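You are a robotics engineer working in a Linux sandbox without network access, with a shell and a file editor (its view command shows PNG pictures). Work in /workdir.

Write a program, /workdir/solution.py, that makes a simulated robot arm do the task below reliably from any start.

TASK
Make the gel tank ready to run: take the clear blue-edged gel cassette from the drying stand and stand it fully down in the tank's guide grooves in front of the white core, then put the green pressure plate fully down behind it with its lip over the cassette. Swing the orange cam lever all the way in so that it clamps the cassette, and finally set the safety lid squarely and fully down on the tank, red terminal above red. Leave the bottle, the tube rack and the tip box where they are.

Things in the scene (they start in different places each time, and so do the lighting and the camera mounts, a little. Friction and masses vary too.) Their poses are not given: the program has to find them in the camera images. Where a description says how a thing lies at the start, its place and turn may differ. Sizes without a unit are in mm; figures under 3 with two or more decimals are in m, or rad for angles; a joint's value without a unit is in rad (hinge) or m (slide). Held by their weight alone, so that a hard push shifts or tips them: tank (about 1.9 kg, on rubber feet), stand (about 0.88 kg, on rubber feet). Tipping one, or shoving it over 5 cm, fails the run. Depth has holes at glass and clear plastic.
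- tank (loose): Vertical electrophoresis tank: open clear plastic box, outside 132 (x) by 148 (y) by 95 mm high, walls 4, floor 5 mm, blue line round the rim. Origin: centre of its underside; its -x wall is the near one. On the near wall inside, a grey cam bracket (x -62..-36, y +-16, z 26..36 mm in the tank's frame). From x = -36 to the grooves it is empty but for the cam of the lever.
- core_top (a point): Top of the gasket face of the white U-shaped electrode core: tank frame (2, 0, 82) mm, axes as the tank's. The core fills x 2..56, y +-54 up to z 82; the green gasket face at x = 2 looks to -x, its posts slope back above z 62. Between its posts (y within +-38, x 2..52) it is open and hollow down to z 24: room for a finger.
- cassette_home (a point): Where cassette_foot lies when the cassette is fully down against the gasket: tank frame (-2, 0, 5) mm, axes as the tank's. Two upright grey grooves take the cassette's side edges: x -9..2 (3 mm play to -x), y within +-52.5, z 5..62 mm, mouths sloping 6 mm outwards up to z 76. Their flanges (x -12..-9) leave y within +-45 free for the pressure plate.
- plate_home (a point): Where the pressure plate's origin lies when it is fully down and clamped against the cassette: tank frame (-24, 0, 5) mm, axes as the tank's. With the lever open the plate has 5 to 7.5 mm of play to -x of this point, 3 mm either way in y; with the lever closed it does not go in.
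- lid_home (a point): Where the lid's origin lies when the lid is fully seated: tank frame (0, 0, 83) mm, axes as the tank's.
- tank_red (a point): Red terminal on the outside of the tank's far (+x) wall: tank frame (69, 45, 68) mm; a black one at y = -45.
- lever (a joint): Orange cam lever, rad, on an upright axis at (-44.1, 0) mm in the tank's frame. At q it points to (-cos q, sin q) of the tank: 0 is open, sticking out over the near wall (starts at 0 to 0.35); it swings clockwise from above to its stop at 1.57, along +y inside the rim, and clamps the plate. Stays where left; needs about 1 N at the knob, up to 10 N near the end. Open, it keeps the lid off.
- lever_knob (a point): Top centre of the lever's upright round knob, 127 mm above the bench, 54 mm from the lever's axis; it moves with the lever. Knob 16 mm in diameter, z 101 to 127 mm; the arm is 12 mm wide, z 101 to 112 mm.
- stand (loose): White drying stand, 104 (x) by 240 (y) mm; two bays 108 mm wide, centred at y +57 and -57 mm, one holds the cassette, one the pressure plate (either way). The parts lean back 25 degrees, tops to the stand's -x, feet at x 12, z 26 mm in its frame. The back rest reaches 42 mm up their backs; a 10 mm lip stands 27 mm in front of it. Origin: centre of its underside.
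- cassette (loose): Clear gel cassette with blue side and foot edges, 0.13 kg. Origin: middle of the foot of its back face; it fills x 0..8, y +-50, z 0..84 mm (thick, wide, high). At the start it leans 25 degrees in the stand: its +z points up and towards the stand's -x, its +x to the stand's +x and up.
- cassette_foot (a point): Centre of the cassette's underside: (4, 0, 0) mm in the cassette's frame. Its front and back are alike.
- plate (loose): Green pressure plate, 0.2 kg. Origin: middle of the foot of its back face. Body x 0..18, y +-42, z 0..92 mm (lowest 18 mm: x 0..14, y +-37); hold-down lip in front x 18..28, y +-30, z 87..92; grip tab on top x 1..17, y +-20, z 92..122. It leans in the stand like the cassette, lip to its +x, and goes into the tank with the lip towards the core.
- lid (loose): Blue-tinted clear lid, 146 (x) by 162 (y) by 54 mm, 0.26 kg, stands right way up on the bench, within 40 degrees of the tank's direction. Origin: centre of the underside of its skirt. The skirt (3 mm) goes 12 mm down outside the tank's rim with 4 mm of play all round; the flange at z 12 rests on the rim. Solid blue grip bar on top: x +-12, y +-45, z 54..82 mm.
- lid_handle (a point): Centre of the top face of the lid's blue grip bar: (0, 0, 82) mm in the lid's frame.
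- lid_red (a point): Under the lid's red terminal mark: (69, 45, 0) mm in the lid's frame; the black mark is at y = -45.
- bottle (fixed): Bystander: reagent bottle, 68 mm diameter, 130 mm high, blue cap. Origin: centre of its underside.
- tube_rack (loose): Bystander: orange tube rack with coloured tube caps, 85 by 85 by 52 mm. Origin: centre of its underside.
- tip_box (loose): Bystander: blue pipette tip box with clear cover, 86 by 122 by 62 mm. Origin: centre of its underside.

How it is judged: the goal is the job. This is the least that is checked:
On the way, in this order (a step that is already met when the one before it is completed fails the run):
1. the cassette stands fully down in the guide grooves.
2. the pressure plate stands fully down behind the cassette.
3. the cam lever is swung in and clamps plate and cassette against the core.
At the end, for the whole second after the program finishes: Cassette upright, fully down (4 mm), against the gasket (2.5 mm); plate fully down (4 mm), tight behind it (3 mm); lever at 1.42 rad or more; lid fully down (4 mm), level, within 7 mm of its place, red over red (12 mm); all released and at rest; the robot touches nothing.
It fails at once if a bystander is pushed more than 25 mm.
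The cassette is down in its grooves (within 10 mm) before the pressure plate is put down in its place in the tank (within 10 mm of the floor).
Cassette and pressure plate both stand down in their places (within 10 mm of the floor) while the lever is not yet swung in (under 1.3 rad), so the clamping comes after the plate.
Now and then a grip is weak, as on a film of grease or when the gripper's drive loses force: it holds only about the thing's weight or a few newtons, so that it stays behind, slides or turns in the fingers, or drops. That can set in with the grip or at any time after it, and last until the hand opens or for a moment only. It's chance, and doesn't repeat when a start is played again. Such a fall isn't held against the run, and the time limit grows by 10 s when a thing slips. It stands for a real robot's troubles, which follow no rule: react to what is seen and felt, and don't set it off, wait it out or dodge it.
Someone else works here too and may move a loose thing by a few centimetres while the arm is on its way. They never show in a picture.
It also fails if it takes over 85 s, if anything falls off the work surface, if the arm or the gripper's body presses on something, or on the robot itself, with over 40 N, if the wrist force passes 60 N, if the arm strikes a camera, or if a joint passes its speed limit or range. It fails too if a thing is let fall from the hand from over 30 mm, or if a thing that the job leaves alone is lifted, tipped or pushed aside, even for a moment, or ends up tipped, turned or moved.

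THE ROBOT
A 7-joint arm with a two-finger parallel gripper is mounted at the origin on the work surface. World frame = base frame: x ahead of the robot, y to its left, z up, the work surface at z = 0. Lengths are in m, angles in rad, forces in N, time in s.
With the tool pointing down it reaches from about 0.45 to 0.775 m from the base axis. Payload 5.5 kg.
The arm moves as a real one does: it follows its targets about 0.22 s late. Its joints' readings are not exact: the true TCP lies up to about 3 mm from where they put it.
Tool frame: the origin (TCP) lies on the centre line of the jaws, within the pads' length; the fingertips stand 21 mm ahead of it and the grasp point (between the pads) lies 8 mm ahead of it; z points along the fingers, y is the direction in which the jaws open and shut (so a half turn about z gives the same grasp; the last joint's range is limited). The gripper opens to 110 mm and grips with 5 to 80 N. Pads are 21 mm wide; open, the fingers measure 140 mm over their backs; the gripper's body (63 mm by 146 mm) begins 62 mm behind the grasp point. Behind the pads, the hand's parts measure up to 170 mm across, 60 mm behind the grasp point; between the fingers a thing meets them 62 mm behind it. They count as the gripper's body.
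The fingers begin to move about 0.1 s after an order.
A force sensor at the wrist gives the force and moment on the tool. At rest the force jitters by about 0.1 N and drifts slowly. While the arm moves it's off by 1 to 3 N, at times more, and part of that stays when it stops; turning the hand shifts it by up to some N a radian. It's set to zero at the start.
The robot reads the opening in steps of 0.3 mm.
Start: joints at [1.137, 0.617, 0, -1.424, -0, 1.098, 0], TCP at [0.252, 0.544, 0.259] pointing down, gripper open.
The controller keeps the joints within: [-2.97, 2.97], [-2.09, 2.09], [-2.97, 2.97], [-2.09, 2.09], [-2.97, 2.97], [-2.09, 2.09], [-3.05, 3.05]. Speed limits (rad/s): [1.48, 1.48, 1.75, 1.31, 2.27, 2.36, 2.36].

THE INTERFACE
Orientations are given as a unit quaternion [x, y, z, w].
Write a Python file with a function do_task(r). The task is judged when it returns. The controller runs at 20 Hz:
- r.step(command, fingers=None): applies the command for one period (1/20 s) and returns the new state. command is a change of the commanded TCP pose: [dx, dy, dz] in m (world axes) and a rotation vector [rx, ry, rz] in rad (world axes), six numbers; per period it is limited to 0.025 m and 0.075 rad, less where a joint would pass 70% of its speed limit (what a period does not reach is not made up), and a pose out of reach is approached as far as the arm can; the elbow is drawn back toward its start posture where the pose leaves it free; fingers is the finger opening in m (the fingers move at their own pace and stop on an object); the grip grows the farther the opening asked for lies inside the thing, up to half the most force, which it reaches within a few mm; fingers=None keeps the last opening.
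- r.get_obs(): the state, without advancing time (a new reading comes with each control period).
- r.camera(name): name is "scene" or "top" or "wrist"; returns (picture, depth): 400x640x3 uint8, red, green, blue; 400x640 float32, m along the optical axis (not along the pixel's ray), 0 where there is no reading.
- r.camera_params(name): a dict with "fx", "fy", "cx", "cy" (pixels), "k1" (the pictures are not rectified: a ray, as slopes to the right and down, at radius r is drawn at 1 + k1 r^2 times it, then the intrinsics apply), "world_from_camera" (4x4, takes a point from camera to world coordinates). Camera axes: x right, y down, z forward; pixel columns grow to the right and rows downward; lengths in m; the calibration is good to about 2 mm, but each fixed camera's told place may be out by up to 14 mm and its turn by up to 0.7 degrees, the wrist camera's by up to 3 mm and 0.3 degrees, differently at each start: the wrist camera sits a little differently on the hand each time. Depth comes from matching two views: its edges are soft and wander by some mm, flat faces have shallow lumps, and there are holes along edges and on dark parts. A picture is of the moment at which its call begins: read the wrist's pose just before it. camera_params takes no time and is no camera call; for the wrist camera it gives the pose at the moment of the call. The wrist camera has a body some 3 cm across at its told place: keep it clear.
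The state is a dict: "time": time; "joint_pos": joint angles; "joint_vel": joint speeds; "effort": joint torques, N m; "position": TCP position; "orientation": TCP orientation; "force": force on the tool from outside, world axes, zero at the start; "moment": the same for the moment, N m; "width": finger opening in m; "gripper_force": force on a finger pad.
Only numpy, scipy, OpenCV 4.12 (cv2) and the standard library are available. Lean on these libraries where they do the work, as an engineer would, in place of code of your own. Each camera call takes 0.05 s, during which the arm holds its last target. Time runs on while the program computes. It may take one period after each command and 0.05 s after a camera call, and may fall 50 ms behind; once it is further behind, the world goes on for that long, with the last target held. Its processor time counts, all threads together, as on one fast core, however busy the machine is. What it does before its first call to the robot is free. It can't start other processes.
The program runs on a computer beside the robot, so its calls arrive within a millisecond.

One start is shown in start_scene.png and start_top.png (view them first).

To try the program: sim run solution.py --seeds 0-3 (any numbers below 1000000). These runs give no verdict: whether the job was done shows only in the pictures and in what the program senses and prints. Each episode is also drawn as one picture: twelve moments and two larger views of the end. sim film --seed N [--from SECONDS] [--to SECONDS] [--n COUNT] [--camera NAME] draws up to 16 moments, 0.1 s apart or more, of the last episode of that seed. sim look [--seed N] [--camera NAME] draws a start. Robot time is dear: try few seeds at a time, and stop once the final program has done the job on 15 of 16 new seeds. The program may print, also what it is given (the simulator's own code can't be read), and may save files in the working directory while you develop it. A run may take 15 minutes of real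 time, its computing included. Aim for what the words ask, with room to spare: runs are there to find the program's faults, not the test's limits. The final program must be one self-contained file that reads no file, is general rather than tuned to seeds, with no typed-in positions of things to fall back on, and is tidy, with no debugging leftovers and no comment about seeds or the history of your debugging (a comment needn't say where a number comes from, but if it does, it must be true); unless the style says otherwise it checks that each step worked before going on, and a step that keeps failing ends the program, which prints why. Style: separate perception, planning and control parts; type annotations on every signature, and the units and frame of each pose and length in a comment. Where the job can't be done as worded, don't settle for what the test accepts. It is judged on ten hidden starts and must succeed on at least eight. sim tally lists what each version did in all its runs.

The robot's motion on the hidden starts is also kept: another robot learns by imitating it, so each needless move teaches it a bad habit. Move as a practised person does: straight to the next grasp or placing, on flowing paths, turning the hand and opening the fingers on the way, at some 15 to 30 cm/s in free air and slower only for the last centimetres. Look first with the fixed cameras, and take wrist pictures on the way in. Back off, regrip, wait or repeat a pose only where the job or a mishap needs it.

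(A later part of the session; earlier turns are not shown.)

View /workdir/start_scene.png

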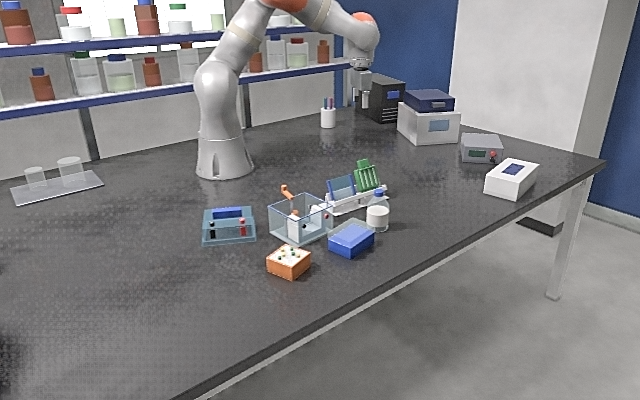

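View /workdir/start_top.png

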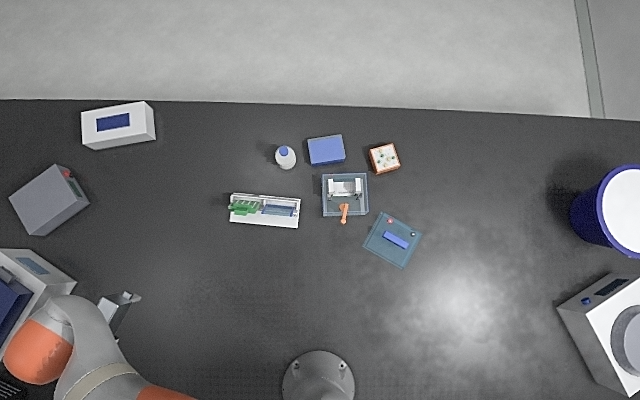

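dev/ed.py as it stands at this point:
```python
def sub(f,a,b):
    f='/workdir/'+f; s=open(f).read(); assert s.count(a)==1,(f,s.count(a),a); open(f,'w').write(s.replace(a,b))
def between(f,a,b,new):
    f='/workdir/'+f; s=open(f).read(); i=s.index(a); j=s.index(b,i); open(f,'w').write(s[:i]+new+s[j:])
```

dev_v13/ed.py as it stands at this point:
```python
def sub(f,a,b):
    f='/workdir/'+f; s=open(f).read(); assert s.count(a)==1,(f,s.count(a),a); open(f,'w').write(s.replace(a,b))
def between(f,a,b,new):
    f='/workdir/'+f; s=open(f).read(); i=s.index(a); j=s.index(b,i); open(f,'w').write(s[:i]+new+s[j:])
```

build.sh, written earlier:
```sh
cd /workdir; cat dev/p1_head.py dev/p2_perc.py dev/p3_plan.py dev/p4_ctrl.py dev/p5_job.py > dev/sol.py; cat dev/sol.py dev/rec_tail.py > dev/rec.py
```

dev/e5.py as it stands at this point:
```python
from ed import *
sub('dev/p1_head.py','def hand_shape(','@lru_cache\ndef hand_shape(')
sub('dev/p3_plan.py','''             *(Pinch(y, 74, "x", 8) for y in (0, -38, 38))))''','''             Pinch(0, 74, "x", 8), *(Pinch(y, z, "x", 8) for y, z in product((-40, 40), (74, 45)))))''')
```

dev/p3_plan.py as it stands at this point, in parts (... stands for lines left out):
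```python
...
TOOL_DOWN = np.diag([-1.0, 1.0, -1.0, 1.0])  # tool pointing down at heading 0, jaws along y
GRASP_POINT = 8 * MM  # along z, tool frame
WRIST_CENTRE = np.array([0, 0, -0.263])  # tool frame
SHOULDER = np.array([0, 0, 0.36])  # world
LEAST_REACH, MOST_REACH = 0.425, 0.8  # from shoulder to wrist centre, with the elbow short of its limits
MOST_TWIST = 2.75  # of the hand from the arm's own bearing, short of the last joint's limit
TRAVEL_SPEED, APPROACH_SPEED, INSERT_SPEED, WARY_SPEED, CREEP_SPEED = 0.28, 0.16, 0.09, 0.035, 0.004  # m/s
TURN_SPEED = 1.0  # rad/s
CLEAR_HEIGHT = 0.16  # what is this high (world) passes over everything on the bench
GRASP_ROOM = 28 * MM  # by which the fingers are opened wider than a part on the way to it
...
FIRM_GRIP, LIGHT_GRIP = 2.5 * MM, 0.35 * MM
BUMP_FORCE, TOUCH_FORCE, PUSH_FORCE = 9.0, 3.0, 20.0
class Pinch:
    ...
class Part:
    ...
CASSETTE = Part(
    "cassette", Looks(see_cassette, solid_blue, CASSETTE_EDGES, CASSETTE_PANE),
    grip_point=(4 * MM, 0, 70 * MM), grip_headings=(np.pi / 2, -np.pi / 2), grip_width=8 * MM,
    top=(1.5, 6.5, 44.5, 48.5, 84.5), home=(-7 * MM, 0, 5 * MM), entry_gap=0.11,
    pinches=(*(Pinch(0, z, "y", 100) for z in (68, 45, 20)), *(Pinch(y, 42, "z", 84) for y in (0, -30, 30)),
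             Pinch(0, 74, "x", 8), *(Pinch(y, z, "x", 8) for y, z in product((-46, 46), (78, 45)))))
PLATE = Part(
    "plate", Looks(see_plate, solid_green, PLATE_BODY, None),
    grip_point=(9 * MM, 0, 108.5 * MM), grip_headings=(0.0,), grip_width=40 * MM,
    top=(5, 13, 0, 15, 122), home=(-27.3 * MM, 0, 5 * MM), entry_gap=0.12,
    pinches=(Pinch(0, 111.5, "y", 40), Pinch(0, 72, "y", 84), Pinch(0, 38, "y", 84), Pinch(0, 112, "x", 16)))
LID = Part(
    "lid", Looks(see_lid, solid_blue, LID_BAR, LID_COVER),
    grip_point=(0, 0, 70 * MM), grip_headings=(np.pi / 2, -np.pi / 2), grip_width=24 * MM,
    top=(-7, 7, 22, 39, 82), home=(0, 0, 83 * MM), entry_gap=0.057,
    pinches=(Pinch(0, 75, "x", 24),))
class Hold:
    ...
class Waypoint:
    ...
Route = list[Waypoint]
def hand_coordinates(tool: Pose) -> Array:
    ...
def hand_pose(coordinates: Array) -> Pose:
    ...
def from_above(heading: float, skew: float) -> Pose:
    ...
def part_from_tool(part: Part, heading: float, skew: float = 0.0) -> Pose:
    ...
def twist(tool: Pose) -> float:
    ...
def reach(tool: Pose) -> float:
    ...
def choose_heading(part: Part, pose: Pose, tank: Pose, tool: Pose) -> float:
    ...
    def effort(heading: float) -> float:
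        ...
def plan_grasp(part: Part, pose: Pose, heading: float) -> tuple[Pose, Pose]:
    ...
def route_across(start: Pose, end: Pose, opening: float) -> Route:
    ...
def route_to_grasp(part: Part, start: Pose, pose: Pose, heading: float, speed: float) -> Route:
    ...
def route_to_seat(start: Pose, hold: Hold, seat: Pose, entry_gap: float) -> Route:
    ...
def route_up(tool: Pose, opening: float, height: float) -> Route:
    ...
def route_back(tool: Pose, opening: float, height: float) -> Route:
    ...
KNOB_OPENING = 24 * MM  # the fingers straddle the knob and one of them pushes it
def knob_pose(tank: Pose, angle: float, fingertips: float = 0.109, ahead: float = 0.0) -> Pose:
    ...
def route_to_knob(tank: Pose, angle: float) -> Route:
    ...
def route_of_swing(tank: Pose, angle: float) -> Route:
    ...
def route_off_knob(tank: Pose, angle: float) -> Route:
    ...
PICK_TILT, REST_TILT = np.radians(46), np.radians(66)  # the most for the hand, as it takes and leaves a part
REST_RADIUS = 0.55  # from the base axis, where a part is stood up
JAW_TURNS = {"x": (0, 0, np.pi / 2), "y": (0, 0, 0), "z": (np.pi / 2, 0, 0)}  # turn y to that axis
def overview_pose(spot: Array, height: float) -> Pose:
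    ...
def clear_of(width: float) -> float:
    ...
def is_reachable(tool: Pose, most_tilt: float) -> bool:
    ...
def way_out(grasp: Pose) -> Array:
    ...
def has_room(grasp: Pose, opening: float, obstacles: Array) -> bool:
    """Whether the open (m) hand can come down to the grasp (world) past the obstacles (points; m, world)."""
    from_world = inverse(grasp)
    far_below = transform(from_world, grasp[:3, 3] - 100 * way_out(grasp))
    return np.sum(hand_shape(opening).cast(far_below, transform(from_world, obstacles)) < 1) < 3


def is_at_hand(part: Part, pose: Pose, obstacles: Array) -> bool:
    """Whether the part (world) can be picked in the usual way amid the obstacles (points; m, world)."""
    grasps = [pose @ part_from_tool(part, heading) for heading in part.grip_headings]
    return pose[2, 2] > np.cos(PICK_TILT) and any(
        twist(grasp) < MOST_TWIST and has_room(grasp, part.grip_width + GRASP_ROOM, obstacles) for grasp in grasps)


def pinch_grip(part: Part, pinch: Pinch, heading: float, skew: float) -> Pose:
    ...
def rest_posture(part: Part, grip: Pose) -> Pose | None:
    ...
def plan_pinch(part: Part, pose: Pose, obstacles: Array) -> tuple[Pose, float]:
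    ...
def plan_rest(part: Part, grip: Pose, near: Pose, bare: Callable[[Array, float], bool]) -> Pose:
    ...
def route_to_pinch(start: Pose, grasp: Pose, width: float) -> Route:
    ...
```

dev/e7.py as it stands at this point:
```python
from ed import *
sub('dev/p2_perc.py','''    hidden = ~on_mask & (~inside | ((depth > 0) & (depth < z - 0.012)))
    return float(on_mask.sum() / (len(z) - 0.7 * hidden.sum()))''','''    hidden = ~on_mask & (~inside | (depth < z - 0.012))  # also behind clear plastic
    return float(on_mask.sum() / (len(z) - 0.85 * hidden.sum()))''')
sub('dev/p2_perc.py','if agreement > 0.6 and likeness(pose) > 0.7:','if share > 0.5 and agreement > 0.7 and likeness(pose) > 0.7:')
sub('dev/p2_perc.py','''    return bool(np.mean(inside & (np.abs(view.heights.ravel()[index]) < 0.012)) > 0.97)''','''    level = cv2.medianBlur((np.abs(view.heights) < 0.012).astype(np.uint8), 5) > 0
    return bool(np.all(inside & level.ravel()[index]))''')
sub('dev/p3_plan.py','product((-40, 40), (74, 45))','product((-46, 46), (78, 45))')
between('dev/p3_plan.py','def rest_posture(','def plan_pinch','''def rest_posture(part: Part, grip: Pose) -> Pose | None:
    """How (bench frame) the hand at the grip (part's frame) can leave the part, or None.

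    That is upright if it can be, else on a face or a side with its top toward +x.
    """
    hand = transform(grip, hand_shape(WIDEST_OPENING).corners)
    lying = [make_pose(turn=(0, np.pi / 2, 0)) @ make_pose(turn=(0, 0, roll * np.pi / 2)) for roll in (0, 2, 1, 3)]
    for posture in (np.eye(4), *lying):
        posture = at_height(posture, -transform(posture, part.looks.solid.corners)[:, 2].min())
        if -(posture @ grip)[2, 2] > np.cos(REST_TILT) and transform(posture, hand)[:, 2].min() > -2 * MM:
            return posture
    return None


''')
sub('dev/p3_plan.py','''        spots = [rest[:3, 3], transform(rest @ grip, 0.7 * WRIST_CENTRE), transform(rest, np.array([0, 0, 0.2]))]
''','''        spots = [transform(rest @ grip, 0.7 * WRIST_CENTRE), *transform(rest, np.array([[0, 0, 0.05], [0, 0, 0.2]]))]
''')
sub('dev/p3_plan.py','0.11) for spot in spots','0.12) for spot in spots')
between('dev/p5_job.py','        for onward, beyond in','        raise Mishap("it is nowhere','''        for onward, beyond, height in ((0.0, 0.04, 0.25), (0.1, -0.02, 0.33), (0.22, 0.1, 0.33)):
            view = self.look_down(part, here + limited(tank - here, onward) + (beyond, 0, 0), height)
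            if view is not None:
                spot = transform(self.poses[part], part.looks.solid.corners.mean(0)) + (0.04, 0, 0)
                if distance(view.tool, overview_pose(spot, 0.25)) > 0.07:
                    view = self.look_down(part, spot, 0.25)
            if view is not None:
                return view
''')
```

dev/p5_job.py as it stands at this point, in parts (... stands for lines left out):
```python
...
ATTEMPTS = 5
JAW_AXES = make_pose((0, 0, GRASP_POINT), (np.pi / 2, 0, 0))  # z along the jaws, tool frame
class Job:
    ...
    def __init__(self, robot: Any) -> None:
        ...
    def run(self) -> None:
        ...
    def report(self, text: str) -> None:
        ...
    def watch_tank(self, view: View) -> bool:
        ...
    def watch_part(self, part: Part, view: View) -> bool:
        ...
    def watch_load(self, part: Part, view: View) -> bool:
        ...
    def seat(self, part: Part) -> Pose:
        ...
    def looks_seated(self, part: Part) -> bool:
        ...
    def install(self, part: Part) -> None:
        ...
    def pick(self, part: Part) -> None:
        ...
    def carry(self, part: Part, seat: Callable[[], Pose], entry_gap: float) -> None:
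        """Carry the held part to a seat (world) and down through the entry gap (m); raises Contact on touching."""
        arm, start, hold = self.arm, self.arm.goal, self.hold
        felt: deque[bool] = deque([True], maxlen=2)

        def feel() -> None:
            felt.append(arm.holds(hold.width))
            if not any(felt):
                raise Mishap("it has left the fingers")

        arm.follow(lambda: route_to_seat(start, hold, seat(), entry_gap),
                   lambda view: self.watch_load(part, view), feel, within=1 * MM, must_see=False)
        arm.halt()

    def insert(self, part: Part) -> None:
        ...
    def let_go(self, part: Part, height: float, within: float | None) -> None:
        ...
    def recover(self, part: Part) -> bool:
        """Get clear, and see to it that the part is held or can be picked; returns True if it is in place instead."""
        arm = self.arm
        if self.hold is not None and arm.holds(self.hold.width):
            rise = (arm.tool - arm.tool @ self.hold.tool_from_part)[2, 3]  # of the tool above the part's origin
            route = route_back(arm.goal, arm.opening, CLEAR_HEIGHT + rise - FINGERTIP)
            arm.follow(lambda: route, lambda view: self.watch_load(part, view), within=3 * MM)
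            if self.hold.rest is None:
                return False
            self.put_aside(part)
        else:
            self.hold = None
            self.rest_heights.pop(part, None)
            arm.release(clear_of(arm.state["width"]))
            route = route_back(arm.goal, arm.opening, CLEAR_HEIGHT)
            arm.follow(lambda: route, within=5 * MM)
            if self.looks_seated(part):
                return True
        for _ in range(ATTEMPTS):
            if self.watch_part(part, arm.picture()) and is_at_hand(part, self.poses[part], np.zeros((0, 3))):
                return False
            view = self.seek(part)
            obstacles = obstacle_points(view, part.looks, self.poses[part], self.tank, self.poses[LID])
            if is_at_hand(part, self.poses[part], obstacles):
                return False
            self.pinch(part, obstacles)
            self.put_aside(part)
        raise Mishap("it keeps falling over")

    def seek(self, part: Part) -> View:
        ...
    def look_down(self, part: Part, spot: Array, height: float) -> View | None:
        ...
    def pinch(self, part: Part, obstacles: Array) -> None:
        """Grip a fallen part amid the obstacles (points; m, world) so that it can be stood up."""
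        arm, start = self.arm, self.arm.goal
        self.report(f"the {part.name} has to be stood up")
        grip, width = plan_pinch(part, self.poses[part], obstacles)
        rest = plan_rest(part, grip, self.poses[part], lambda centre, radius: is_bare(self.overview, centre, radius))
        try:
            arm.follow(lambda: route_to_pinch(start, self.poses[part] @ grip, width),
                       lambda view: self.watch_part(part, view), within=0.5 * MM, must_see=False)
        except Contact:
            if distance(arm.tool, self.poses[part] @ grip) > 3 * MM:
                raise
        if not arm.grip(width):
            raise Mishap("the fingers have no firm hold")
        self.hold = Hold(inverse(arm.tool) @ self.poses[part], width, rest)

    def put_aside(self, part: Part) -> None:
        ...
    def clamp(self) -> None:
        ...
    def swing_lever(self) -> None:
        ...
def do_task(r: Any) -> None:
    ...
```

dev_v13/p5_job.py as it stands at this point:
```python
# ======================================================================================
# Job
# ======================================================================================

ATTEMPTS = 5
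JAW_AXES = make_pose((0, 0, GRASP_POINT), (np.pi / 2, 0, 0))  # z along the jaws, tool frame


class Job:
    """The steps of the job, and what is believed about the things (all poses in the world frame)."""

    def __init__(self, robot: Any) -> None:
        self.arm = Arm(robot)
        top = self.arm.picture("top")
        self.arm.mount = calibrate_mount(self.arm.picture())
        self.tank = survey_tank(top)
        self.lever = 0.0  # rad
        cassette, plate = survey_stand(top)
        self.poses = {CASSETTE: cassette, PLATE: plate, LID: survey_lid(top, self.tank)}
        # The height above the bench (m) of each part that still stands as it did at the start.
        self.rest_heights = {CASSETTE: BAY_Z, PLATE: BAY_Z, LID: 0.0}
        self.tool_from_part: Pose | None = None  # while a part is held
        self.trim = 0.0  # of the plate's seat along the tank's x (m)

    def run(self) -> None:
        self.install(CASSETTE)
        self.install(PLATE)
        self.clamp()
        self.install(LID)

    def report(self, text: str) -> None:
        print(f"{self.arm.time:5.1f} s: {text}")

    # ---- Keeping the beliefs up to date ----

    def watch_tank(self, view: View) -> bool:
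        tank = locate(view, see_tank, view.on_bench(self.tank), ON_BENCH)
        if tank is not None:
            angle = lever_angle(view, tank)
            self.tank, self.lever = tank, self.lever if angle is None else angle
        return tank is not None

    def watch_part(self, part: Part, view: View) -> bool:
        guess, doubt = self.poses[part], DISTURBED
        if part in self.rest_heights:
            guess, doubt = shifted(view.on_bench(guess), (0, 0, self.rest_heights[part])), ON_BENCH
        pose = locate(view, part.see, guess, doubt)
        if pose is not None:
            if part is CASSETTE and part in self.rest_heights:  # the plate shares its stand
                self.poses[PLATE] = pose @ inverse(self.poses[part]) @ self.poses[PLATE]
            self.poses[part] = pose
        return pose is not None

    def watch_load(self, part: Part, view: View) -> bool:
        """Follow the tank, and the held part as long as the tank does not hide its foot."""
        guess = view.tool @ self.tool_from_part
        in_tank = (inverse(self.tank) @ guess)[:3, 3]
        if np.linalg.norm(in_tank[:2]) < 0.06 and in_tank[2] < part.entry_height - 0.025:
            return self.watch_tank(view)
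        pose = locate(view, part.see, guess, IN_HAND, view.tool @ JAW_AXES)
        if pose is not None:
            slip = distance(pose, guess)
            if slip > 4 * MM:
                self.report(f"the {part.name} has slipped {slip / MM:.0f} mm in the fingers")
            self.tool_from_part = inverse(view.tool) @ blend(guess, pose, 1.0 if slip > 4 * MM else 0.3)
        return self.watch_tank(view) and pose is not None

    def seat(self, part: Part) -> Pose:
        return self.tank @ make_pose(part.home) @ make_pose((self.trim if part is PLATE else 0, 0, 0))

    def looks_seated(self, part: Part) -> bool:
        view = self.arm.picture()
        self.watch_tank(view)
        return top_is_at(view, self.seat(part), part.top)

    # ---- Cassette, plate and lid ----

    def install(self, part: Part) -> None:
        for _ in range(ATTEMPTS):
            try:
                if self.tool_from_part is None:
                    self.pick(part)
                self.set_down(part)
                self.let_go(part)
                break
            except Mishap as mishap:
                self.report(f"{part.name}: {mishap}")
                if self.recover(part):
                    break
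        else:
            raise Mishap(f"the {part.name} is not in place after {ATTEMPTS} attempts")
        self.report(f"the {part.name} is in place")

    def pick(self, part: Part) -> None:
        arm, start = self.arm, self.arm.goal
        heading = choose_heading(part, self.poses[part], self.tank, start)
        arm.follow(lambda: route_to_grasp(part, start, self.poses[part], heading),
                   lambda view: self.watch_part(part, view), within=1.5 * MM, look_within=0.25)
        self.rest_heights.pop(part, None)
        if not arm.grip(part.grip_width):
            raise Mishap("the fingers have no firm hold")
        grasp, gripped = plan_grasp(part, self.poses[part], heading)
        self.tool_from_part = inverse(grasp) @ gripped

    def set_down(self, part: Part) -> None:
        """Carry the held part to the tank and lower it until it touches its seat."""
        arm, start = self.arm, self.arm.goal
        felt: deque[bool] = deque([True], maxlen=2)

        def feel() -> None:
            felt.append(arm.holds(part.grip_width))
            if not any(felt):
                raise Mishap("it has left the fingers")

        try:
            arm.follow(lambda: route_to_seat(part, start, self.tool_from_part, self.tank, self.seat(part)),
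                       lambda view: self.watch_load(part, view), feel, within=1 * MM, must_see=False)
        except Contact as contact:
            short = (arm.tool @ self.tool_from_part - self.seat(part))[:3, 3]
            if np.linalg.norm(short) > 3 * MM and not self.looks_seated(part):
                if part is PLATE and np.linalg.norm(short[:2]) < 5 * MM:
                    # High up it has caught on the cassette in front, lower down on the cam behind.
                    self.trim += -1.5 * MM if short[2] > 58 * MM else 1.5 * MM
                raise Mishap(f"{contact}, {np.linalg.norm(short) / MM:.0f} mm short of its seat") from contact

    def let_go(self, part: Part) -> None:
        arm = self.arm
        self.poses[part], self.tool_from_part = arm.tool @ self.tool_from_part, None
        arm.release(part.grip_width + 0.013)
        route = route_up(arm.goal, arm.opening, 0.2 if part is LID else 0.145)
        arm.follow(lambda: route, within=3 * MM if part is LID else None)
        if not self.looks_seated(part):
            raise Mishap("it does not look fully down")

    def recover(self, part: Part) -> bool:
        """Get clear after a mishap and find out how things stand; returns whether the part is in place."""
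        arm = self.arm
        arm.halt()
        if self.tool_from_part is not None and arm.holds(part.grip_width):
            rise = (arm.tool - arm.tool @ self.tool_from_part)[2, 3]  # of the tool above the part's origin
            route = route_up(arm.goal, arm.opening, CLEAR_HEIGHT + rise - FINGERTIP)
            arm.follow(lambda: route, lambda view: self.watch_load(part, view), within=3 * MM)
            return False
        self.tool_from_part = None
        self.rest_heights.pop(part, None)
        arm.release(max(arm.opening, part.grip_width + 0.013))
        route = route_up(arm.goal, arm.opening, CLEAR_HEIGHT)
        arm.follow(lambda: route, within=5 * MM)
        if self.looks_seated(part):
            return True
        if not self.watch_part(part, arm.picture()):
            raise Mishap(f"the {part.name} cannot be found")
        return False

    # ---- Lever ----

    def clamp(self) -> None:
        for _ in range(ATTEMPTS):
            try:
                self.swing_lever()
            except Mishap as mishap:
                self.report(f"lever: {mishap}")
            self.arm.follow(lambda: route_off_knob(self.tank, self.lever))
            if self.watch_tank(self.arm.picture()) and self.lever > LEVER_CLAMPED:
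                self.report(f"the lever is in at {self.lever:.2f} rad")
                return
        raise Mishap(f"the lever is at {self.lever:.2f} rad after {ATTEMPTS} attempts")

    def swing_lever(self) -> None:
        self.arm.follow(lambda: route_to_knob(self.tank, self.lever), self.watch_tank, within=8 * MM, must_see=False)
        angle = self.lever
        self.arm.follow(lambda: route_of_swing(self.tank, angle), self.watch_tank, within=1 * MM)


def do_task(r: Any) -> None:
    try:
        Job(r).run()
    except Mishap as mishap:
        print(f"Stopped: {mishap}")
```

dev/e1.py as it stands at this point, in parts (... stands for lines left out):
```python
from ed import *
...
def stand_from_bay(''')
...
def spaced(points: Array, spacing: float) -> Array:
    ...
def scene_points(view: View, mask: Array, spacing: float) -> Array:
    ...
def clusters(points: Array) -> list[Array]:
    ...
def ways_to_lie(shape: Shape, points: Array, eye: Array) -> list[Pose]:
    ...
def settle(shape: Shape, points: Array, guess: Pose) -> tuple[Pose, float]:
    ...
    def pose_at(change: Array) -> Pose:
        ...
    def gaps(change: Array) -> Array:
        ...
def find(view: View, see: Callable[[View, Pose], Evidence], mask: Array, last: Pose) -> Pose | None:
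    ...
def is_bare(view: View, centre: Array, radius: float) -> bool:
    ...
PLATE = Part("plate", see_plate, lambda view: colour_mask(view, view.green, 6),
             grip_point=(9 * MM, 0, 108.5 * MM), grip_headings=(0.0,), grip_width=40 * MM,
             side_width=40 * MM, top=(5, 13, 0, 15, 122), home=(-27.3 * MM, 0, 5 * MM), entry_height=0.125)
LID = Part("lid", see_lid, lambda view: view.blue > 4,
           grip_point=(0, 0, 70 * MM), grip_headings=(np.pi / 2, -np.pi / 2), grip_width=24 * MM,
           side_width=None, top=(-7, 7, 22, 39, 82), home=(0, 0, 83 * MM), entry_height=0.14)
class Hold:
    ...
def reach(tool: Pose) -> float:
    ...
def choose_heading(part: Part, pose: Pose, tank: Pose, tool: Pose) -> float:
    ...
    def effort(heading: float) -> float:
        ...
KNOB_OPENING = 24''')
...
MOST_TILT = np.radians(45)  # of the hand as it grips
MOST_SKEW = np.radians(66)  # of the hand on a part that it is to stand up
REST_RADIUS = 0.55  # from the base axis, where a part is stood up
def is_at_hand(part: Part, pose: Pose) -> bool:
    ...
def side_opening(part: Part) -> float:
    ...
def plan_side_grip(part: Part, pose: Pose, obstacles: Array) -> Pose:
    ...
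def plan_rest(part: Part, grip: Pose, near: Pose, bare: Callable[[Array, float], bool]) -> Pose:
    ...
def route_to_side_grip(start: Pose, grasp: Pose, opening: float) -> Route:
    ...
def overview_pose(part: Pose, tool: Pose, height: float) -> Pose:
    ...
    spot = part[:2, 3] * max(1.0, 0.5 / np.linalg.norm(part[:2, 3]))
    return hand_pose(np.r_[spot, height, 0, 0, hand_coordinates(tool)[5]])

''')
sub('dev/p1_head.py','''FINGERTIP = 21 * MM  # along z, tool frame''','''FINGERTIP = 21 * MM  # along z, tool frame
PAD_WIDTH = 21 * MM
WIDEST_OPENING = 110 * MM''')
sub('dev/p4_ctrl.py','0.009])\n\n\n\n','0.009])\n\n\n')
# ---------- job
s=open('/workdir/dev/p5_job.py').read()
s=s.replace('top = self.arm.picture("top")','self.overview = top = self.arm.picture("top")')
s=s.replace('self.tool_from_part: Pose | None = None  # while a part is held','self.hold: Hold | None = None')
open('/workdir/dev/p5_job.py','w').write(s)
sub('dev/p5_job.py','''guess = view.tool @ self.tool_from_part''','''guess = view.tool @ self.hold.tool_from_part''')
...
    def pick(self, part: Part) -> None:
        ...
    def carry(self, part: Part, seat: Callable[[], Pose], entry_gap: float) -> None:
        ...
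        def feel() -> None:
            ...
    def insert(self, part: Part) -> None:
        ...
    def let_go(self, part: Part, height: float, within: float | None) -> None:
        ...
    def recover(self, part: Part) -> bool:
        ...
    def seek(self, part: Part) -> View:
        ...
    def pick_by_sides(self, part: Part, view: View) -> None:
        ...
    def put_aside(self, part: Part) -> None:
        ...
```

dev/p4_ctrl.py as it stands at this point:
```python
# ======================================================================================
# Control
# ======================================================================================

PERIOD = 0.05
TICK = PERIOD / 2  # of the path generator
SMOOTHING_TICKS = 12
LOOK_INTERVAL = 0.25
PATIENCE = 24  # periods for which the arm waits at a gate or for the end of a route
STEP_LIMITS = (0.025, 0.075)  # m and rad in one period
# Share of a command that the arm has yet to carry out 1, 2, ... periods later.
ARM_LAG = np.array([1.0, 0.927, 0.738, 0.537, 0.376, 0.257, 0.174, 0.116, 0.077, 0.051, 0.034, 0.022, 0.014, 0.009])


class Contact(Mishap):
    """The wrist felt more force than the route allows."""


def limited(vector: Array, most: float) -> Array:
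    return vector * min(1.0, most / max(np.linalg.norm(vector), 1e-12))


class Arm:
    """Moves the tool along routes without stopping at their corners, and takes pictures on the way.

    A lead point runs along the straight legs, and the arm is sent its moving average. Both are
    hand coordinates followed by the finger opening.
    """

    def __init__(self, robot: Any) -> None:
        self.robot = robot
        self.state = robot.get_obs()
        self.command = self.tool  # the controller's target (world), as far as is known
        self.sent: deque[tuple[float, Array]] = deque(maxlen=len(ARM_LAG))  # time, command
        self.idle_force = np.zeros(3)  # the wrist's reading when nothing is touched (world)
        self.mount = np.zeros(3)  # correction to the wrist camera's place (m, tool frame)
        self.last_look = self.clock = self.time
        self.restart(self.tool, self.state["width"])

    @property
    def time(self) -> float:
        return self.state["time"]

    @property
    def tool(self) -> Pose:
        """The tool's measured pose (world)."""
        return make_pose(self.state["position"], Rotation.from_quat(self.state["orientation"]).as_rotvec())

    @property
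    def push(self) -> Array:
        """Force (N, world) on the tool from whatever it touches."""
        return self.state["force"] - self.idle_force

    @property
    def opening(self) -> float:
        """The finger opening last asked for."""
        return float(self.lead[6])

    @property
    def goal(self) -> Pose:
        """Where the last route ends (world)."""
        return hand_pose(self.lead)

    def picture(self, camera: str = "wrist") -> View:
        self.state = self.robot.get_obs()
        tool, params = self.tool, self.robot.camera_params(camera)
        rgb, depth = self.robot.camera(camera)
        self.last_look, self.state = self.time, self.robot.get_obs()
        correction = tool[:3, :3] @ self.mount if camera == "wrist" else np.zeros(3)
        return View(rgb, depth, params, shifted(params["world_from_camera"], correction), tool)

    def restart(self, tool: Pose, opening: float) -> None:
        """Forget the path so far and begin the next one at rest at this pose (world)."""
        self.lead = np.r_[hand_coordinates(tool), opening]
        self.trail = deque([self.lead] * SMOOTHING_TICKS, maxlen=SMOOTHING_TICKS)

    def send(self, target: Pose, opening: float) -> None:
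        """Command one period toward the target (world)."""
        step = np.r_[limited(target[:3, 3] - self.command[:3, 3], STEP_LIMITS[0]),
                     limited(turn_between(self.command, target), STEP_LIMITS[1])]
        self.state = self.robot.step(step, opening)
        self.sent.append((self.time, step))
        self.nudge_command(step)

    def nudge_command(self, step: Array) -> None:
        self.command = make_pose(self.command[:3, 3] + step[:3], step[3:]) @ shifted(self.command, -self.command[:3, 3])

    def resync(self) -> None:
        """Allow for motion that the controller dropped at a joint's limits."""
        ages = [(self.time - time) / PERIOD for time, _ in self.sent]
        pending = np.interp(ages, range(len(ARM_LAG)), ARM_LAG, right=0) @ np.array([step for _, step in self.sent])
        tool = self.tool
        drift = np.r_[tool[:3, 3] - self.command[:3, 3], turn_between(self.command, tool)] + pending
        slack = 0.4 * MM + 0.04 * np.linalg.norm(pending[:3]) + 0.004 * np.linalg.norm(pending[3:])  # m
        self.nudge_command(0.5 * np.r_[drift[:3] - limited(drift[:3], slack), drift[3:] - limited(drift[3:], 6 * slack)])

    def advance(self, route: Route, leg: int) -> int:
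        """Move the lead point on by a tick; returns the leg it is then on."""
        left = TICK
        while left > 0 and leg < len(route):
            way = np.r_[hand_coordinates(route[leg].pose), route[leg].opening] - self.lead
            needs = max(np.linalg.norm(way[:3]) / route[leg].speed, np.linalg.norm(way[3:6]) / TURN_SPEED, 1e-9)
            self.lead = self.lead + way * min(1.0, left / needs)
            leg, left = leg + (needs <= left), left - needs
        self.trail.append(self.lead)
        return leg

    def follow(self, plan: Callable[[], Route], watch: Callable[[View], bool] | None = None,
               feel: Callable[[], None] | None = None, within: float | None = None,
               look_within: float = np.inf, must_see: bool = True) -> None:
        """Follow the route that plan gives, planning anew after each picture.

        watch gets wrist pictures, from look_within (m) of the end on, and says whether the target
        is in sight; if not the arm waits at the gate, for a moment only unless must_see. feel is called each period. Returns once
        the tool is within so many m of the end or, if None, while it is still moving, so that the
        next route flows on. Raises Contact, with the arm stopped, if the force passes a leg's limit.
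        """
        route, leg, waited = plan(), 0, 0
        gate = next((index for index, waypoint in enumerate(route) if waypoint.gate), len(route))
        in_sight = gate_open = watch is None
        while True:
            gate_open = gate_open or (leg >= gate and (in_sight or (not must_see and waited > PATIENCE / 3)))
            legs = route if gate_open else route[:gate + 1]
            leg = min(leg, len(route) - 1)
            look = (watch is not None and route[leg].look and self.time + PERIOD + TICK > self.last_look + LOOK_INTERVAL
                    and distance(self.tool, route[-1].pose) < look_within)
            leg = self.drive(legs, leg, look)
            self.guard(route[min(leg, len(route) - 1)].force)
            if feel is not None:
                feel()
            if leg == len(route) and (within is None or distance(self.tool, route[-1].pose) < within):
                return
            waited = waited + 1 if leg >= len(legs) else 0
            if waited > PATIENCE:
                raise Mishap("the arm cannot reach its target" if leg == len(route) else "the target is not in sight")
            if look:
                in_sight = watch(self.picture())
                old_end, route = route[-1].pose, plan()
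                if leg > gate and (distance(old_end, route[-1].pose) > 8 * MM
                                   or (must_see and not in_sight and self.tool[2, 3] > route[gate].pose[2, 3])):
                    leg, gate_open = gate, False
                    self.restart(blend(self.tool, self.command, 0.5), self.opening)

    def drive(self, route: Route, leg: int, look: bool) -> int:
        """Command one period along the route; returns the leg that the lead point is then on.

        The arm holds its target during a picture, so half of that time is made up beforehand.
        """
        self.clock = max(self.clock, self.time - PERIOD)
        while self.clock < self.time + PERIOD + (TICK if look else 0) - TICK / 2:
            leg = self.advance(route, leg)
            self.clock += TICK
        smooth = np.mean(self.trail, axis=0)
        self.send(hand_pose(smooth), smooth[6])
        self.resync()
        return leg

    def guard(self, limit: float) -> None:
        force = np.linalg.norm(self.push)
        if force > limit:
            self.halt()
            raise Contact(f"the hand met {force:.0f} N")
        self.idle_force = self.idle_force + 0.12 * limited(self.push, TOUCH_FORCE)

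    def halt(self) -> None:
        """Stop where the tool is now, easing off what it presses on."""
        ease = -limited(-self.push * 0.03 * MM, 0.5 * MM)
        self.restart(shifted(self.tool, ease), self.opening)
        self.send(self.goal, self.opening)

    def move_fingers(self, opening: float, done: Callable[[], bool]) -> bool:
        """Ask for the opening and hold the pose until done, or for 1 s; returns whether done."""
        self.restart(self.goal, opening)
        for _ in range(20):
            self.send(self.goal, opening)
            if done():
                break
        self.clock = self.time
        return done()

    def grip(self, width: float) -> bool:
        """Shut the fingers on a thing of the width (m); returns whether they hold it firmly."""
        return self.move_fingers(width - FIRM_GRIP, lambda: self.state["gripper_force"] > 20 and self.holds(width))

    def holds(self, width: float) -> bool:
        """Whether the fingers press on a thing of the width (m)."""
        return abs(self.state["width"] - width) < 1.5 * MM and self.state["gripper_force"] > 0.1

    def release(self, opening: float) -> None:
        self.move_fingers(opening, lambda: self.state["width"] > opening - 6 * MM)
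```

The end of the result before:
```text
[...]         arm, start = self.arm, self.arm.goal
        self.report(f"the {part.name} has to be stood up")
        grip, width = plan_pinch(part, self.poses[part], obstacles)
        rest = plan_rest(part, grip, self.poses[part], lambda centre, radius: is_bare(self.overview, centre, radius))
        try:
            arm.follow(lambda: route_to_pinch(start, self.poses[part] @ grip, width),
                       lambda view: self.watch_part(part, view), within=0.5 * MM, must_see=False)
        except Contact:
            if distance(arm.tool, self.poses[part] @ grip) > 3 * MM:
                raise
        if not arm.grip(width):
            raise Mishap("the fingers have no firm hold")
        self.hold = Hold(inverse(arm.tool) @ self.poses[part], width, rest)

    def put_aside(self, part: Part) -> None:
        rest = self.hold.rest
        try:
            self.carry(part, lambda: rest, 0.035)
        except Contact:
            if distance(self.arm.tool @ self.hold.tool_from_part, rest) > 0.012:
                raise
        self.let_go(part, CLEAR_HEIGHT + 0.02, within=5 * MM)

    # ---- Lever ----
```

```bash
cd /workdir/dev; cat > e10.py <<'E'
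from ed import *
sub('dev/p3_plan.py','''def is_at_hand(part: Part, pose: Pose, obstacles: Array) -> bool:
    """Whether the part (world) can be picked in the usual way amid the obstacles (points; m, world)."""''','''def is_at_hand(part: Part, pose: Pose, obstacles: Array = np.zeros((0, 3))) -> bool:
    """Whether the part (world) can be picked in the usual way, amid any obstacles (points; m, world)."""''')
sub('dev/p5_job.py',', np.zeros((0, 3))):','):')
sub('dev/p5_job.py','''        """Carry the held part to a seat (world) and down through the entry gap (m); raises Contact on touching."""''','''        """Carry the held part over a seat (world) and lower it through the entry gap (m).

        Raises Contact when it touches anything, the seat included.
        """''')
sub('dev/p5_job.py','''        if not arm.grip(part.grip_width):
            raise Mishap("the fingers have no firm hold")
''','''        arm.grip(part.grip_width)
''')
sub('dev/p5_job.py','''        if not arm.grip(width):
            raise Mishap("the fingers have no firm hold")
''','''        arm.grip(width)
''')
between('dev/p4_ctrl.py','    def grip(','    def holds','''    def grip(self, width: float) -> None:
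        """Shut the fingers firmly on a thing of the width (m)."""
        self.move_fingers(width - FIRM_GRIP, lambda: self.state["gripper_force"] > 20 and self.holds(width))
        if not self.holds(width):
            raise Mishap("the fingers have no hold")

''')
between('dev/p4_ctrl.py','    def move_fingers(','    def grip(','''    def move_fingers(self, opening: float, done: Callable[[], bool]) -> None:
        """Ask for the opening (m) and hold the pose until done, or for 1 s."""
        self.restart(self.goal, opening)
        for _ in range(20):
            self.send(self.goal, opening)
            if done():
                break
        self.clock = self.time

''')
between('dev/p5_job.py','    def clamp(','def do_task','''    def clamp(self) -> None:
        arm = self.arm
        for _ in range(ATTEMPTS):
            try:
                self.swing_lever()
            except Mishap as mishap:
                arm.halt()
                self.report(f"lever: {mishap}")
                route = route_back(arm.goal, KNOB_OPENING + 0.012, CLEAR_HEIGHT)
                arm.follow(lambda: route, within=5 * MM)
            if self.watch_tank(arm.picture()) and self.lever > LEVER_CLAMPED:
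                self.report(f"the lever is in at {self.lever:.2f} rad")
                return
        raise Mishap(f"the lever is at {self.lever:.2f} rad after {ATTEMPTS} attempts")

    def swing_lever(self) -> None:
        arm = self.arm
        arm.follow(lambda: route_to_knob(self.tank, self.lever), self.watch_tank, within=8 * MM, must_see=False)
        angle = self.lever
        arm.follow(lambda: route_of_swing(self.tank, angle), self.watch_tank, within=1 * MM)
        arm.follow(lambda: route_off_knob(self.tank, LEVER_STOP))


''')
E
python3 e10.py; sh build.sh; awk 'length>120{print FILENAME": "FNR": "length}' p[1-5]_*.py; python3 -m pyflakes sol.py 2>&1 | head; sed -n '/^# Planning/,/^# Control/p' sol.py
```

```text
p2_perc.py: 326: 126
p4_ctrl.py: 95: 121
p4_ctrl.py: 114: 130
p5_job.py: 60: 121
# Planning
# ======================================================================================

TOOL_DOWN = np.diag([-1.0, 1.0, -1.0, 1.0])  # tool pointing down at heading 0, jaws along y
GRASP_POINT = 8 * MM  # along z, tool frame
WRIST_CENTRE = np.array([0, 0, -0.263])  # tool frame
SHOULDER = np.array([0, 0, 0.36])  # world
LEAST_REACH, MOST_REACH = 0.425, 0.8  # from shoulder to wrist centre, with the elbow short of its limits
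MOST_TWIST = 2.75  # of the hand from the arm's own bearing, short of the last joint's limit

TRAVEL_SPEED, APPROACH_SPEED, INSERT_SPEED, WARY_SPEED, CREEP_SPEED = 0.28, 0.16, 0.09, 0.035, 0.004  # m/s
TURN_SPEED = 1.0  # rad/s
CLEAR_HEIGHT = 0.16  # what is this high (world) passes over everything on the bench
GRASP_ROOM = 28 * MM  # by which the fingers are opened wider than a part on the way to it
# How far inside a thing the fingers are asked to go. The light grip lets it slide, should it
# meet something on its way down, before the wrist is overloaded.
FIRM_GRIP, LIGHT_GRIP = 2.5 * MM, 0.35 * MM
BUMP_FORCE, TOUCH_FORCE, PUSH_FORCE = 9.0, 3.0, 20.0


@dataclass(frozen=True)
class Pinch:
    """A place at which a fallen part can be gripped."""
    y: float  # mm, part's frame
    z: float  # mm, part's frame
    jaws: str  # the part's axis along which they shut
    width: float  # between the pads (mm)


@dataclass(frozen=True)
class Part:
    """A thing to be carried to the tank."""
    name: str
    looks: Looks
    grip_point: tuple[float, float, float]  # between the pads (m, part's frame)
    grip_headings: tuple[float, ...]  # the hand's possible turns about the part's z
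    grip_width: float
    top: tuple[float, ...]  # a patch of its top face, as top_is_at takes it (mm, part's frame)
    home: tuple[float, float, float]  # the origin when in place (m, tank frame)
    entry_gap: float  # above its home, from which it goes straight down
    pinches: tuple[Pinch, ...]


CASSETTE = Part(
    "cassette", Looks(see_cassette, solid_blue, CASSETTE_EDGES, CASSETTE_PANE),
    grip_point=(4 * MM, 0, 70 * MM), grip_headings=(np.pi / 2, -np.pi / 2), grip_width=8 * MM,
    top=(1.5, 6.5, 44.5, 48.5, 84.5), home=(-7 * MM, 0, 5 * MM), entry_gap=0.11,
    pinches=(*(Pinch(0, z, "y", 100) for z in (68, 45, 20)), *(Pinch(y, 42, "z", 84) for y in (0, -30, 30)),
             Pinch(0, 74, "x", 8), *(Pinch(y, z, "x", 8) for y, z in product((-46, 46), (78, 45)))))
PLATE = Part(
    "plate", Looks(see_plate, solid_green, PLATE_BODY, None),
    grip_point=(9 * MM, 0, 108.5 * MM), grip_headings=(0.0,), grip_width=40 * MM,
    top=(5, 13, 0, 15, 122), home=(-27.3 * MM, 0, 5 * MM), entry_gap=0.12,
    pinches=(Pinch(0, 111.5, "y", 40), Pinch(0, 72, "y", 84), Pinch(0, 38, "y", 84), Pinch(0, 112, "x", 16)))
LID = Part(
    "lid", Looks(see_lid, solid_blue, LID_BAR, LID_COVER),
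    grip_point=(0, 0, 70 * MM), grip_headings=(np.pi / 2, -np.pi / 2), grip_width=24 * MM,
    top=(-7, 7, 22, 39, 82), home=(0, 0, 83 * MM), entry_gap=0.057,
    pinches=(Pinch(0, 75, "x", 24),))


@dataclass
class Hold:
    """How a part is held."""
    tool_from_part: Pose
    width: float  # between the pads
    rest: Pose | None = None  # where on the bench (world) it is to be put, if not in the tank


@dataclass(frozen=True)
class Waypoint:
    pose: Pose  # of the tool, world
    speed: float  # on the way here (m/s)
    opening: float  # of the fingers on arrival
    force: float = BUMP_FORCE  # a change of the wrist force that stops the arm on the way here
    gate: bool = False  # the last place that is safe if the target has been moved
    look: bool = True  # whether pictures may be taken on the way here


Route = list[Waypoint]


def hand_coordinates(tool: Pose) -> Array:
    """The tool's pose (world) as x, y, z (m), tilt about x and y, and heading (rad).

    A straight line in these never turns the hand through the last joint's limit.
    """
    axis = np.cross([0, 0, -1], tool[:3, 2])
    tilt = axis / np.sinc(np.arccos(np.clip(-tool[2, 2], -1, 1)) / np.pi)
    level = make_pose(turn=-tilt) @ tool @ TOOL_DOWN
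    return np.r_[tool[:3, 3], tilt[:2], np.arctan2(level[1, 0], level[0, 0])]


def hand_pose(coordinates: Array) -> Pose:
    """The tool's pose (world) from its hand coordinates."""
    return (make_pose(coordinates[:3], (*coordinates[3:5], 0)) @ make_pose(turn=(0, 0, coordinates[5]))
            @ TOOL_DOWN)


def from_above(heading: float, skew: float) -> Pose:
    """The tool's pose for gripping a frame's origin from its +z, at a heading and pitched by skew about y (rad)."""
    return make_pose(turn=(0, skew, 0)) @ make_pose(turn=(0, 0, heading)) @ TOOL_DOWN @ make_pose((0, 0, -GRASP_POINT))


def part_from_tool(part: Part, heading: float, skew: float = 0.0) -> Pose:
    """The tool's pose in the frame of the part that it grips in the usual way."""
    return make_pose(part.grip_point) @ from_above(heading, skew)


def twist(tool: Pose) -> float:
    """How far (rad) the hand (world) is turned from the arm's own bearing."""
    wrist = transform(tool, WRIST_CENTRE)
    return abs(hand_coordinates(tool)[5] - np.arctan2(wrist[1], wrist[0]))


def reach(tool: Pose) -> float:
    """Distance (m) from the shoulder to the wrist centre for a pose of the tool (world)."""
    return float(np.linalg.norm(transform(tool, WRIST_CENTRE) - SHOULDER))


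def choose_heading(part: Part, pose: Pose, tank: Pose, tool: Pose) -> float:
    """The grip's heading that turns the hand least and suits both the part and the tank (all world)."""
    def effort(heading: float) -> float:
        at_part, at_tank = (place @ part_from_tool(part, heading) for place in (pose, tank))
        overtwist = max(0.0, twist(at_part) - MOST_TWIST, twist(at_tank) - MOST_TWIST)
        return abs(hand_coordinates(at_part)[5] - hand_coordinates(tool)[5]) + 100 * overtwist
    return min(part.grip_headings, key=effort)


def plan_grasp(part: Part, pose: Pose, heading: float) -> tuple[Pose, Pose]:
    """The tool's pose for the grasp, and the pose of the part once it is gripped (all world).

    Near the robot the hand cannot lean as far as the parts do. It then takes the plate's tab
    askew, and rocks the cassette forward on its foot as the jaws shut.
    """
    for ease in np.linspace(0, LEAN, 26):
        if part is PLATE:
            gripped, grip = pose, part_from_tool(part, heading, ease)
        else:
            toe = np.array([part.grip_width, 0, 0])  # m, part's frame
            gripped, grip = pose @ make_pose(toe, (0, ease, 0)) @ make_pose(-toe), part_from_tool(part, heading)
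        if reach(gripped @ grip @ make_pose((0, 0, -0.045))) >= LEAST_REACH or pose[2, 2] > 0.99:
            break
    return gripped @ grip, gripped


def route_across(start: Pose, end: Pose, opening: float) -> Route:
    """From start to end (world) at travel speed, bowed outward only where it would cramp the elbow."""
    first, last = hand_coordinates(start), hand_coordinates(end)
    route = []
    for share in (0.25, 0.5, 0.75):
        pose = hand_pose(first + share * (last - first))
        wrist = transform(pose, WRIST_CENTRE) - SHOULDER
        outward = np.r_[wrist[:2], 0] / np.linalg.norm(wrist[:2])
        cramp = max(0.0, LEAST_REACH + 0.04 - np.linalg.norm(wrist))
        route.append(Waypoint(shifted(pose, cramp * outward), TRAVEL_SPEED, opening))
    return route + [Waypoint(end, TRAVEL_SPEED, opening)]


def route_to_grasp(part: Part, start: Pose, pose: Pose, heading: float, speed: float) -> Route:
    """From the tool's start over the part at pose (both world), then along the fingers at the speed (m/s)."""
    grasp, gripped = plan_grasp(part, pose, heading)
    rocked = np.linalg.norm((gripped - pose) @ (0, 0, part.grip_point[2] + 0.014, 1))
    opening = part.grip_width + GRASP_ROOM + 2 * rocked
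    gate = grasp @ make_pose((0, 0, -0.045))
    above = at_height(gate, max(gate[2, 3] + 0.03, CLEAR_HEIGHT + FINGERTIP + 0.02))
    descent = [Waypoint(gate, APPROACH_SPEED, opening, gate=True), Waypoint(grasp, speed, opening)]
    return route_across(at_height(start, max(start[2, 3], above[2, 3] - 0.02)), above, opening) + descent


def route_to_seat(start: Pose, hold: Hold, seat: Pose, entry_gap: float) -> Route:
    """From the grasp at start up, across and down until the held part touches its seat (both world).

    It goes straight down from the entry gap (m) above the seat.
    """
    firm, light = hold.width - FIRM_GRIP, hold.width - LIGHT_GRIP
    speed = INSERT_SPEED if hold.rest is None else WARY_SPEED
    seated = seat @ inverse(hold.tool_from_part)
    rise = seated[2, 3] - seat[2, 3]  # of the tool above the part's origin
    above = at_height(seated, CLEAR_HEIGHT + rise)
    entry = shifted(seated, (0, 0, entry_gap))
    raised = hand_coordinates(at_height(start, above[2, 3]))
    raised[3:5] = hand_coordinates(seated)[3:5]
    return [Waypoint(at_height(start, min(start[2, 3] + 0.05, above[2, 3])), APPROACH_SPEED, firm, PUSH_FORCE),
            Waypoint(hand_pose(raised), TRAVEL_SPEED, firm),
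            *route_across(hand_pose(raised), above, firm),
            Waypoint(entry, APPROACH_SPEED, firm, gate=True),
            Waypoint(shifted(entry, (0, 0, -0.015)), speed, light),
            Waypoint(shifted(seated, (0, 0, 9 * MM)), speed, light),
            Waypoint(shifted(seated, (0, 0, 2 * MM)), 0.025, light, look=False),
            Waypoint(shifted(seated, (0, 0, -7 * MM)), CREEP_SPEED, light, TOUCH_FORCE, look=False)]


def route_up(tool: Pose, opening: float, height: float) -> Route:
    """Straight up until the fingertips are at the height (m, world)."""
    return [Waypoint(at_height(tool, max(tool[2, 3], height + FINGERTIP)), APPROACH_SPEED, opening)]


def route_back(tool: Pose, opening: float, height: float) -> Route:
    """Like route_up, but first easing off whatever the hand may be pressing on."""
    eased = shifted(tool, (0, 0, 0.015))
    return [Waypoint(eased, WARY_SPEED, opening, 2 * PUSH_FORCE), *route_up(eased, opening, height)]


# ---- The lever ----

KNOB_OPENING = 24 * MM  # the fingers straddle the knob and one of them pushes it


def knob_pose(tank: Pose, angle: float, fingertips: float = 0.109, ahead: float = 0.0) -> Pose:
    """The tool's pose (world) round the knob at a lever angle, with the jaws along its path.

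    fingertips is their height (m, tank frame); ahead is an offset (m) along the path.
    """
    pose = (tank @ make_pose(LEVER_AXIS, (0, 0, -angle))
            @ make_pose((-LEVER_LENGTH, ahead, fingertips + FINGERTIP)) @ TOOL_DOWN)
    # Close to the robot the hand leans outward, about its fingertips, to spare the elbow.
    cramp = max(0.0, LEAST_REACH - reach(pose))
    lean = np.cross((0, 0, 1), pose[:3, 3]) / np.linalg.norm(pose[:2, 3]) * cramp / -WRIST_CENTRE[2]
    tips = transform(pose, np.array([0, 0, FINGERTIP]))
    return make_pose(tips, lean) @ make_pose(-tips) @ pose


def route_to_knob(tank: Pose, angle: float) -> Route:
    return [Waypoint(knob_pose(tank, angle, 0.145), APPROACH_SPEED, KNOB_OPENING + 0.006, gate=True),
            Waypoint(knob_pose(tank, angle), INSERT_SPEED, KNOB_OPENING)]


def route_of_swing(tank: Pose, angle: float) -> Route:
    """Along the knob's arc from the angle to the stop, slowing as the cam bites."""
    ahead = (KNOB_OPENING - KNOB_DIAMETER) / 2
    legs = [(a, 0.06) for a in np.linspace(min(angle, 1.35), 1.35, 10)] + [(1.5, 0.03), (LEVER_STOP, 0.012)]
    return [Waypoint(knob_pose(tank, a, ahead=ahead), speed, KNOB_OPENING, PUSH_FORCE) for a, speed in legs]


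def route_off_knob(tank: Pose, angle: float) -> Route:
    return [Waypoint(knob_pose(tank, angle, 0.114), INSERT_SPEED / 2, KNOB_OPENING, PUSH_FORCE),
            Waypoint(knob_pose(tank, angle, CLEAR_HEIGHT), APPROACH_SPEED, KNOB_OPENING + 0.006, PUSH_FORCE)]



# ---- A fallen part: pinched with the hand aslant, and stood up on bare bench ----

PICK_TILT, REST_TILT = np.radians(46), np.radians(66)  # the most for the hand, as it takes and leaves a part
REST_RADIUS = 0.55  # from the base axis, where a part is stood up
JAW_TURNS = {"x": (0, 0, np.pi / 2), "y": (0, 0, 0), "z": (np.pi / 2, 0, 0)}  # turn y to that axis


def overview_pose(spot: Array, height: float) -> Pose:
    """The tool (world) pointing down from the height over the spot (m, world), or as near as is easy to reach."""
    radius = np.linalg.norm(spot[:2])
    return hand_pose(np.r_[spot[:2] * np.clip(radius, 0.5, 0.72) / radius, height, 0, 0, 0])


def clear_of(width: float) -> float:
    """The finger opening (m) that lets a thing of the width (m) in or out."""
    return min(width + 0.013, WIDEST_OPENING)


def is_reachable(tool: Pose, most_tilt: float) -> bool:
    """Whether the arm can take the tool's pose (world), tilted by no more than so much (rad)."""
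    return -tool[2, 2] > np.cos(most_tilt) and twist(tool) < MOST_TWIST and LEAST_REACH < reach(tool) < MOST_REACH


def way_out(grasp: Pose) -> Array:
    """The steepest direction (world) that takes the jaws straight off what they grasp (world)."""
    up = (0, 0, 1) - grasp[2, 1] * grasp[:3, 1]
    return up / np.linalg.norm(up)


def has_room(grasp: Pose, opening: float, obstacles: Array) -> bool:
    """Whether the open (m) hand can come down to the grasp (world) past the obstacles (points; m, world)."""
    from_world = inverse(grasp)
    far_below = transform(from_world, grasp[:3, 3] - 100 * way_out(grasp))
    return np.sum(hand_shape(opening).cast(far_below, transform(from_world, obstacles)) < 1) < 3


def is_at_hand(part: Part, pose: Pose, obstacles: Array = np.zeros((0, 3))) -> bool:
    """Whether the part (world) can be picked in the usual way, amid any obstacles (points; m, world)."""
    grasps = [pose @ part_from_tool(part, heading) for heading in part.grip_headings]
    return pose[2, 2] > np.cos(PICK_TILT) and any(
        twist(grasp) < MOST_TWIST and has_room(grasp, part.grip_width + GRASP_ROOM, obstacles) for grasp in grasps)


def pinch_grip(part: Part, pinch: Pinch, heading: float, skew: float) -> Pose:
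    """The tool's pose (part's frame) at the pinch, at a heading and pitched by skew about the jaws (rad)."""
    x = part.grip_point[0]
    if pinch.jaws != "x":  # the fingertips must stop short of the face that the part lies on
        tip_corner = (FINGERTIP - GRASP_POINT) * abs(np.sin(skew)) + PAD_WIDTH / 2 * abs(np.cos(skew))
        x += np.sign(skew) * (tip_corner - x + 1.2 * MM)
    return make_pose((x, pinch.y * MM, pinch.z * MM), JAW_TURNS[pinch.jaws]) @ from_above(heading, skew)


def rest_posture(part: Part, grip: Pose) -> Pose | None:
    """How (bench frame) the hand at the grip (part's frame) can leave the part, or None.

    That is upright if it can be, else on a face or a side with its top toward +x.
    """
    hand = transform(grip, hand_shape(WIDEST_OPENING).corners)
    lying = [make_pose(turn=(0, np.pi / 2, 0)) @ make_pose(turn=(0, 0, roll * np.pi / 2)) for roll in (0, 2, 1, 3)]
    for posture in (np.eye(4), *lying):
        posture = at_height(posture, -part.looks.lowest(posture))
        if -(posture @ grip)[2, 2] > np.cos(REST_TILT) and transform(posture, hand)[:, 2].min() > -2 * MM:
            return posture
    return None


def plan_pinch(part: Part, pose: Pose, obstacles: Array) -> tuple[Pose, float]:
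    """The tool's pose (part's frame) and the width (m) for gripping the fallen part (world).

    The hand lies as nearly along the part as its reach and the obstacles (points; m, world) allow.
    """
    options = []
    for pinch, heading, skew in product(part.pinches, (0, np.pi), steps(np.radians(150), np.radians(7.5))):
        grip = pinch_grip(part, pinch, heading, skew)
        posture = rest_posture(part, grip) if is_reachable(pose @ grip, PICK_TILT) else None
        if posture is not None:
            tilt = np.arccos(np.clip(-(posture @ grip)[2, 2], -1, 1))
            effort = tilt + 2 * (1 - posture[2, 2]) + 0.01 * twist(pose @ grip) - pinch.z * MM
            options.append((effort, grip, pinch.width * MM))
    for _, grip, width in sorted(options, key=lambda option: option[0]):
        if has_room(pose @ grip, clear_of(width), obstacles):
            return grip, width
    raise Mishap("there is no room to grip it where it lies")


def plan_rest(part: Part, grip: Pose, near: Pose, bare: Callable[[Array, float], bool]) -> Pose:
    """Where (world) to leave a part held at the grip (part's frame), as near (world) as the bench is bare.

    If it has to be laid down, that is across the arm's direction, where the hand has room to lean next time.
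    """
    posture = rest_posture(part, grip)
    rests = [make_pose(turn=(0, 0, bearing)) @ make_pose((REST_RADIUS, 0, 0), (0, 0, turn)) @ posture
             for bearing, turn in product(steps(1.3, 0.1), (np.pi / 2, -np.pi / 2, 0)) if turn or posture[2, 2] > 0.5]
    for rest in sorted(rests, key=lambda rest: distance(rest, near)):
        spots = [transform(rest @ grip, 0.7 * WRIST_CENTRE), *transform(rest, np.array([[0, 0, 0.05], [0, 0, 0.2]]))]
        if is_reachable(rest @ grip, REST_TILT) and all(bare(spot * (1, 1, 0), 0.12) for spot in spots):
            return rest
    raise Mishap("there is no bare bench to stand it up on")


def route_to_pinch(start: Pose, grasp: Pose, width: float) -> Route:
    """From start across and slowly down to the grasp (both world) on a width (m)."""
    opening, gate = clear_of(width), shifted(grasp, 0.06 * way_out(grasp))
    return [*route_across(start, at_height(gate, max(gate[2, 3] + 0.02, CLEAR_HEIGHT + 0.04)), opening),
            Waypoint(gate, INSERT_SPEED, opening, gate=True),
            Waypoint(shifted(grasp, 3 * MM * way_out(grasp)), WARY_SPEED, opening),
            Waypoint(grasp, CREEP_SPEED, opening, TOUCH_FORCE, look=False)]


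# ======================================================================================
# Control
```

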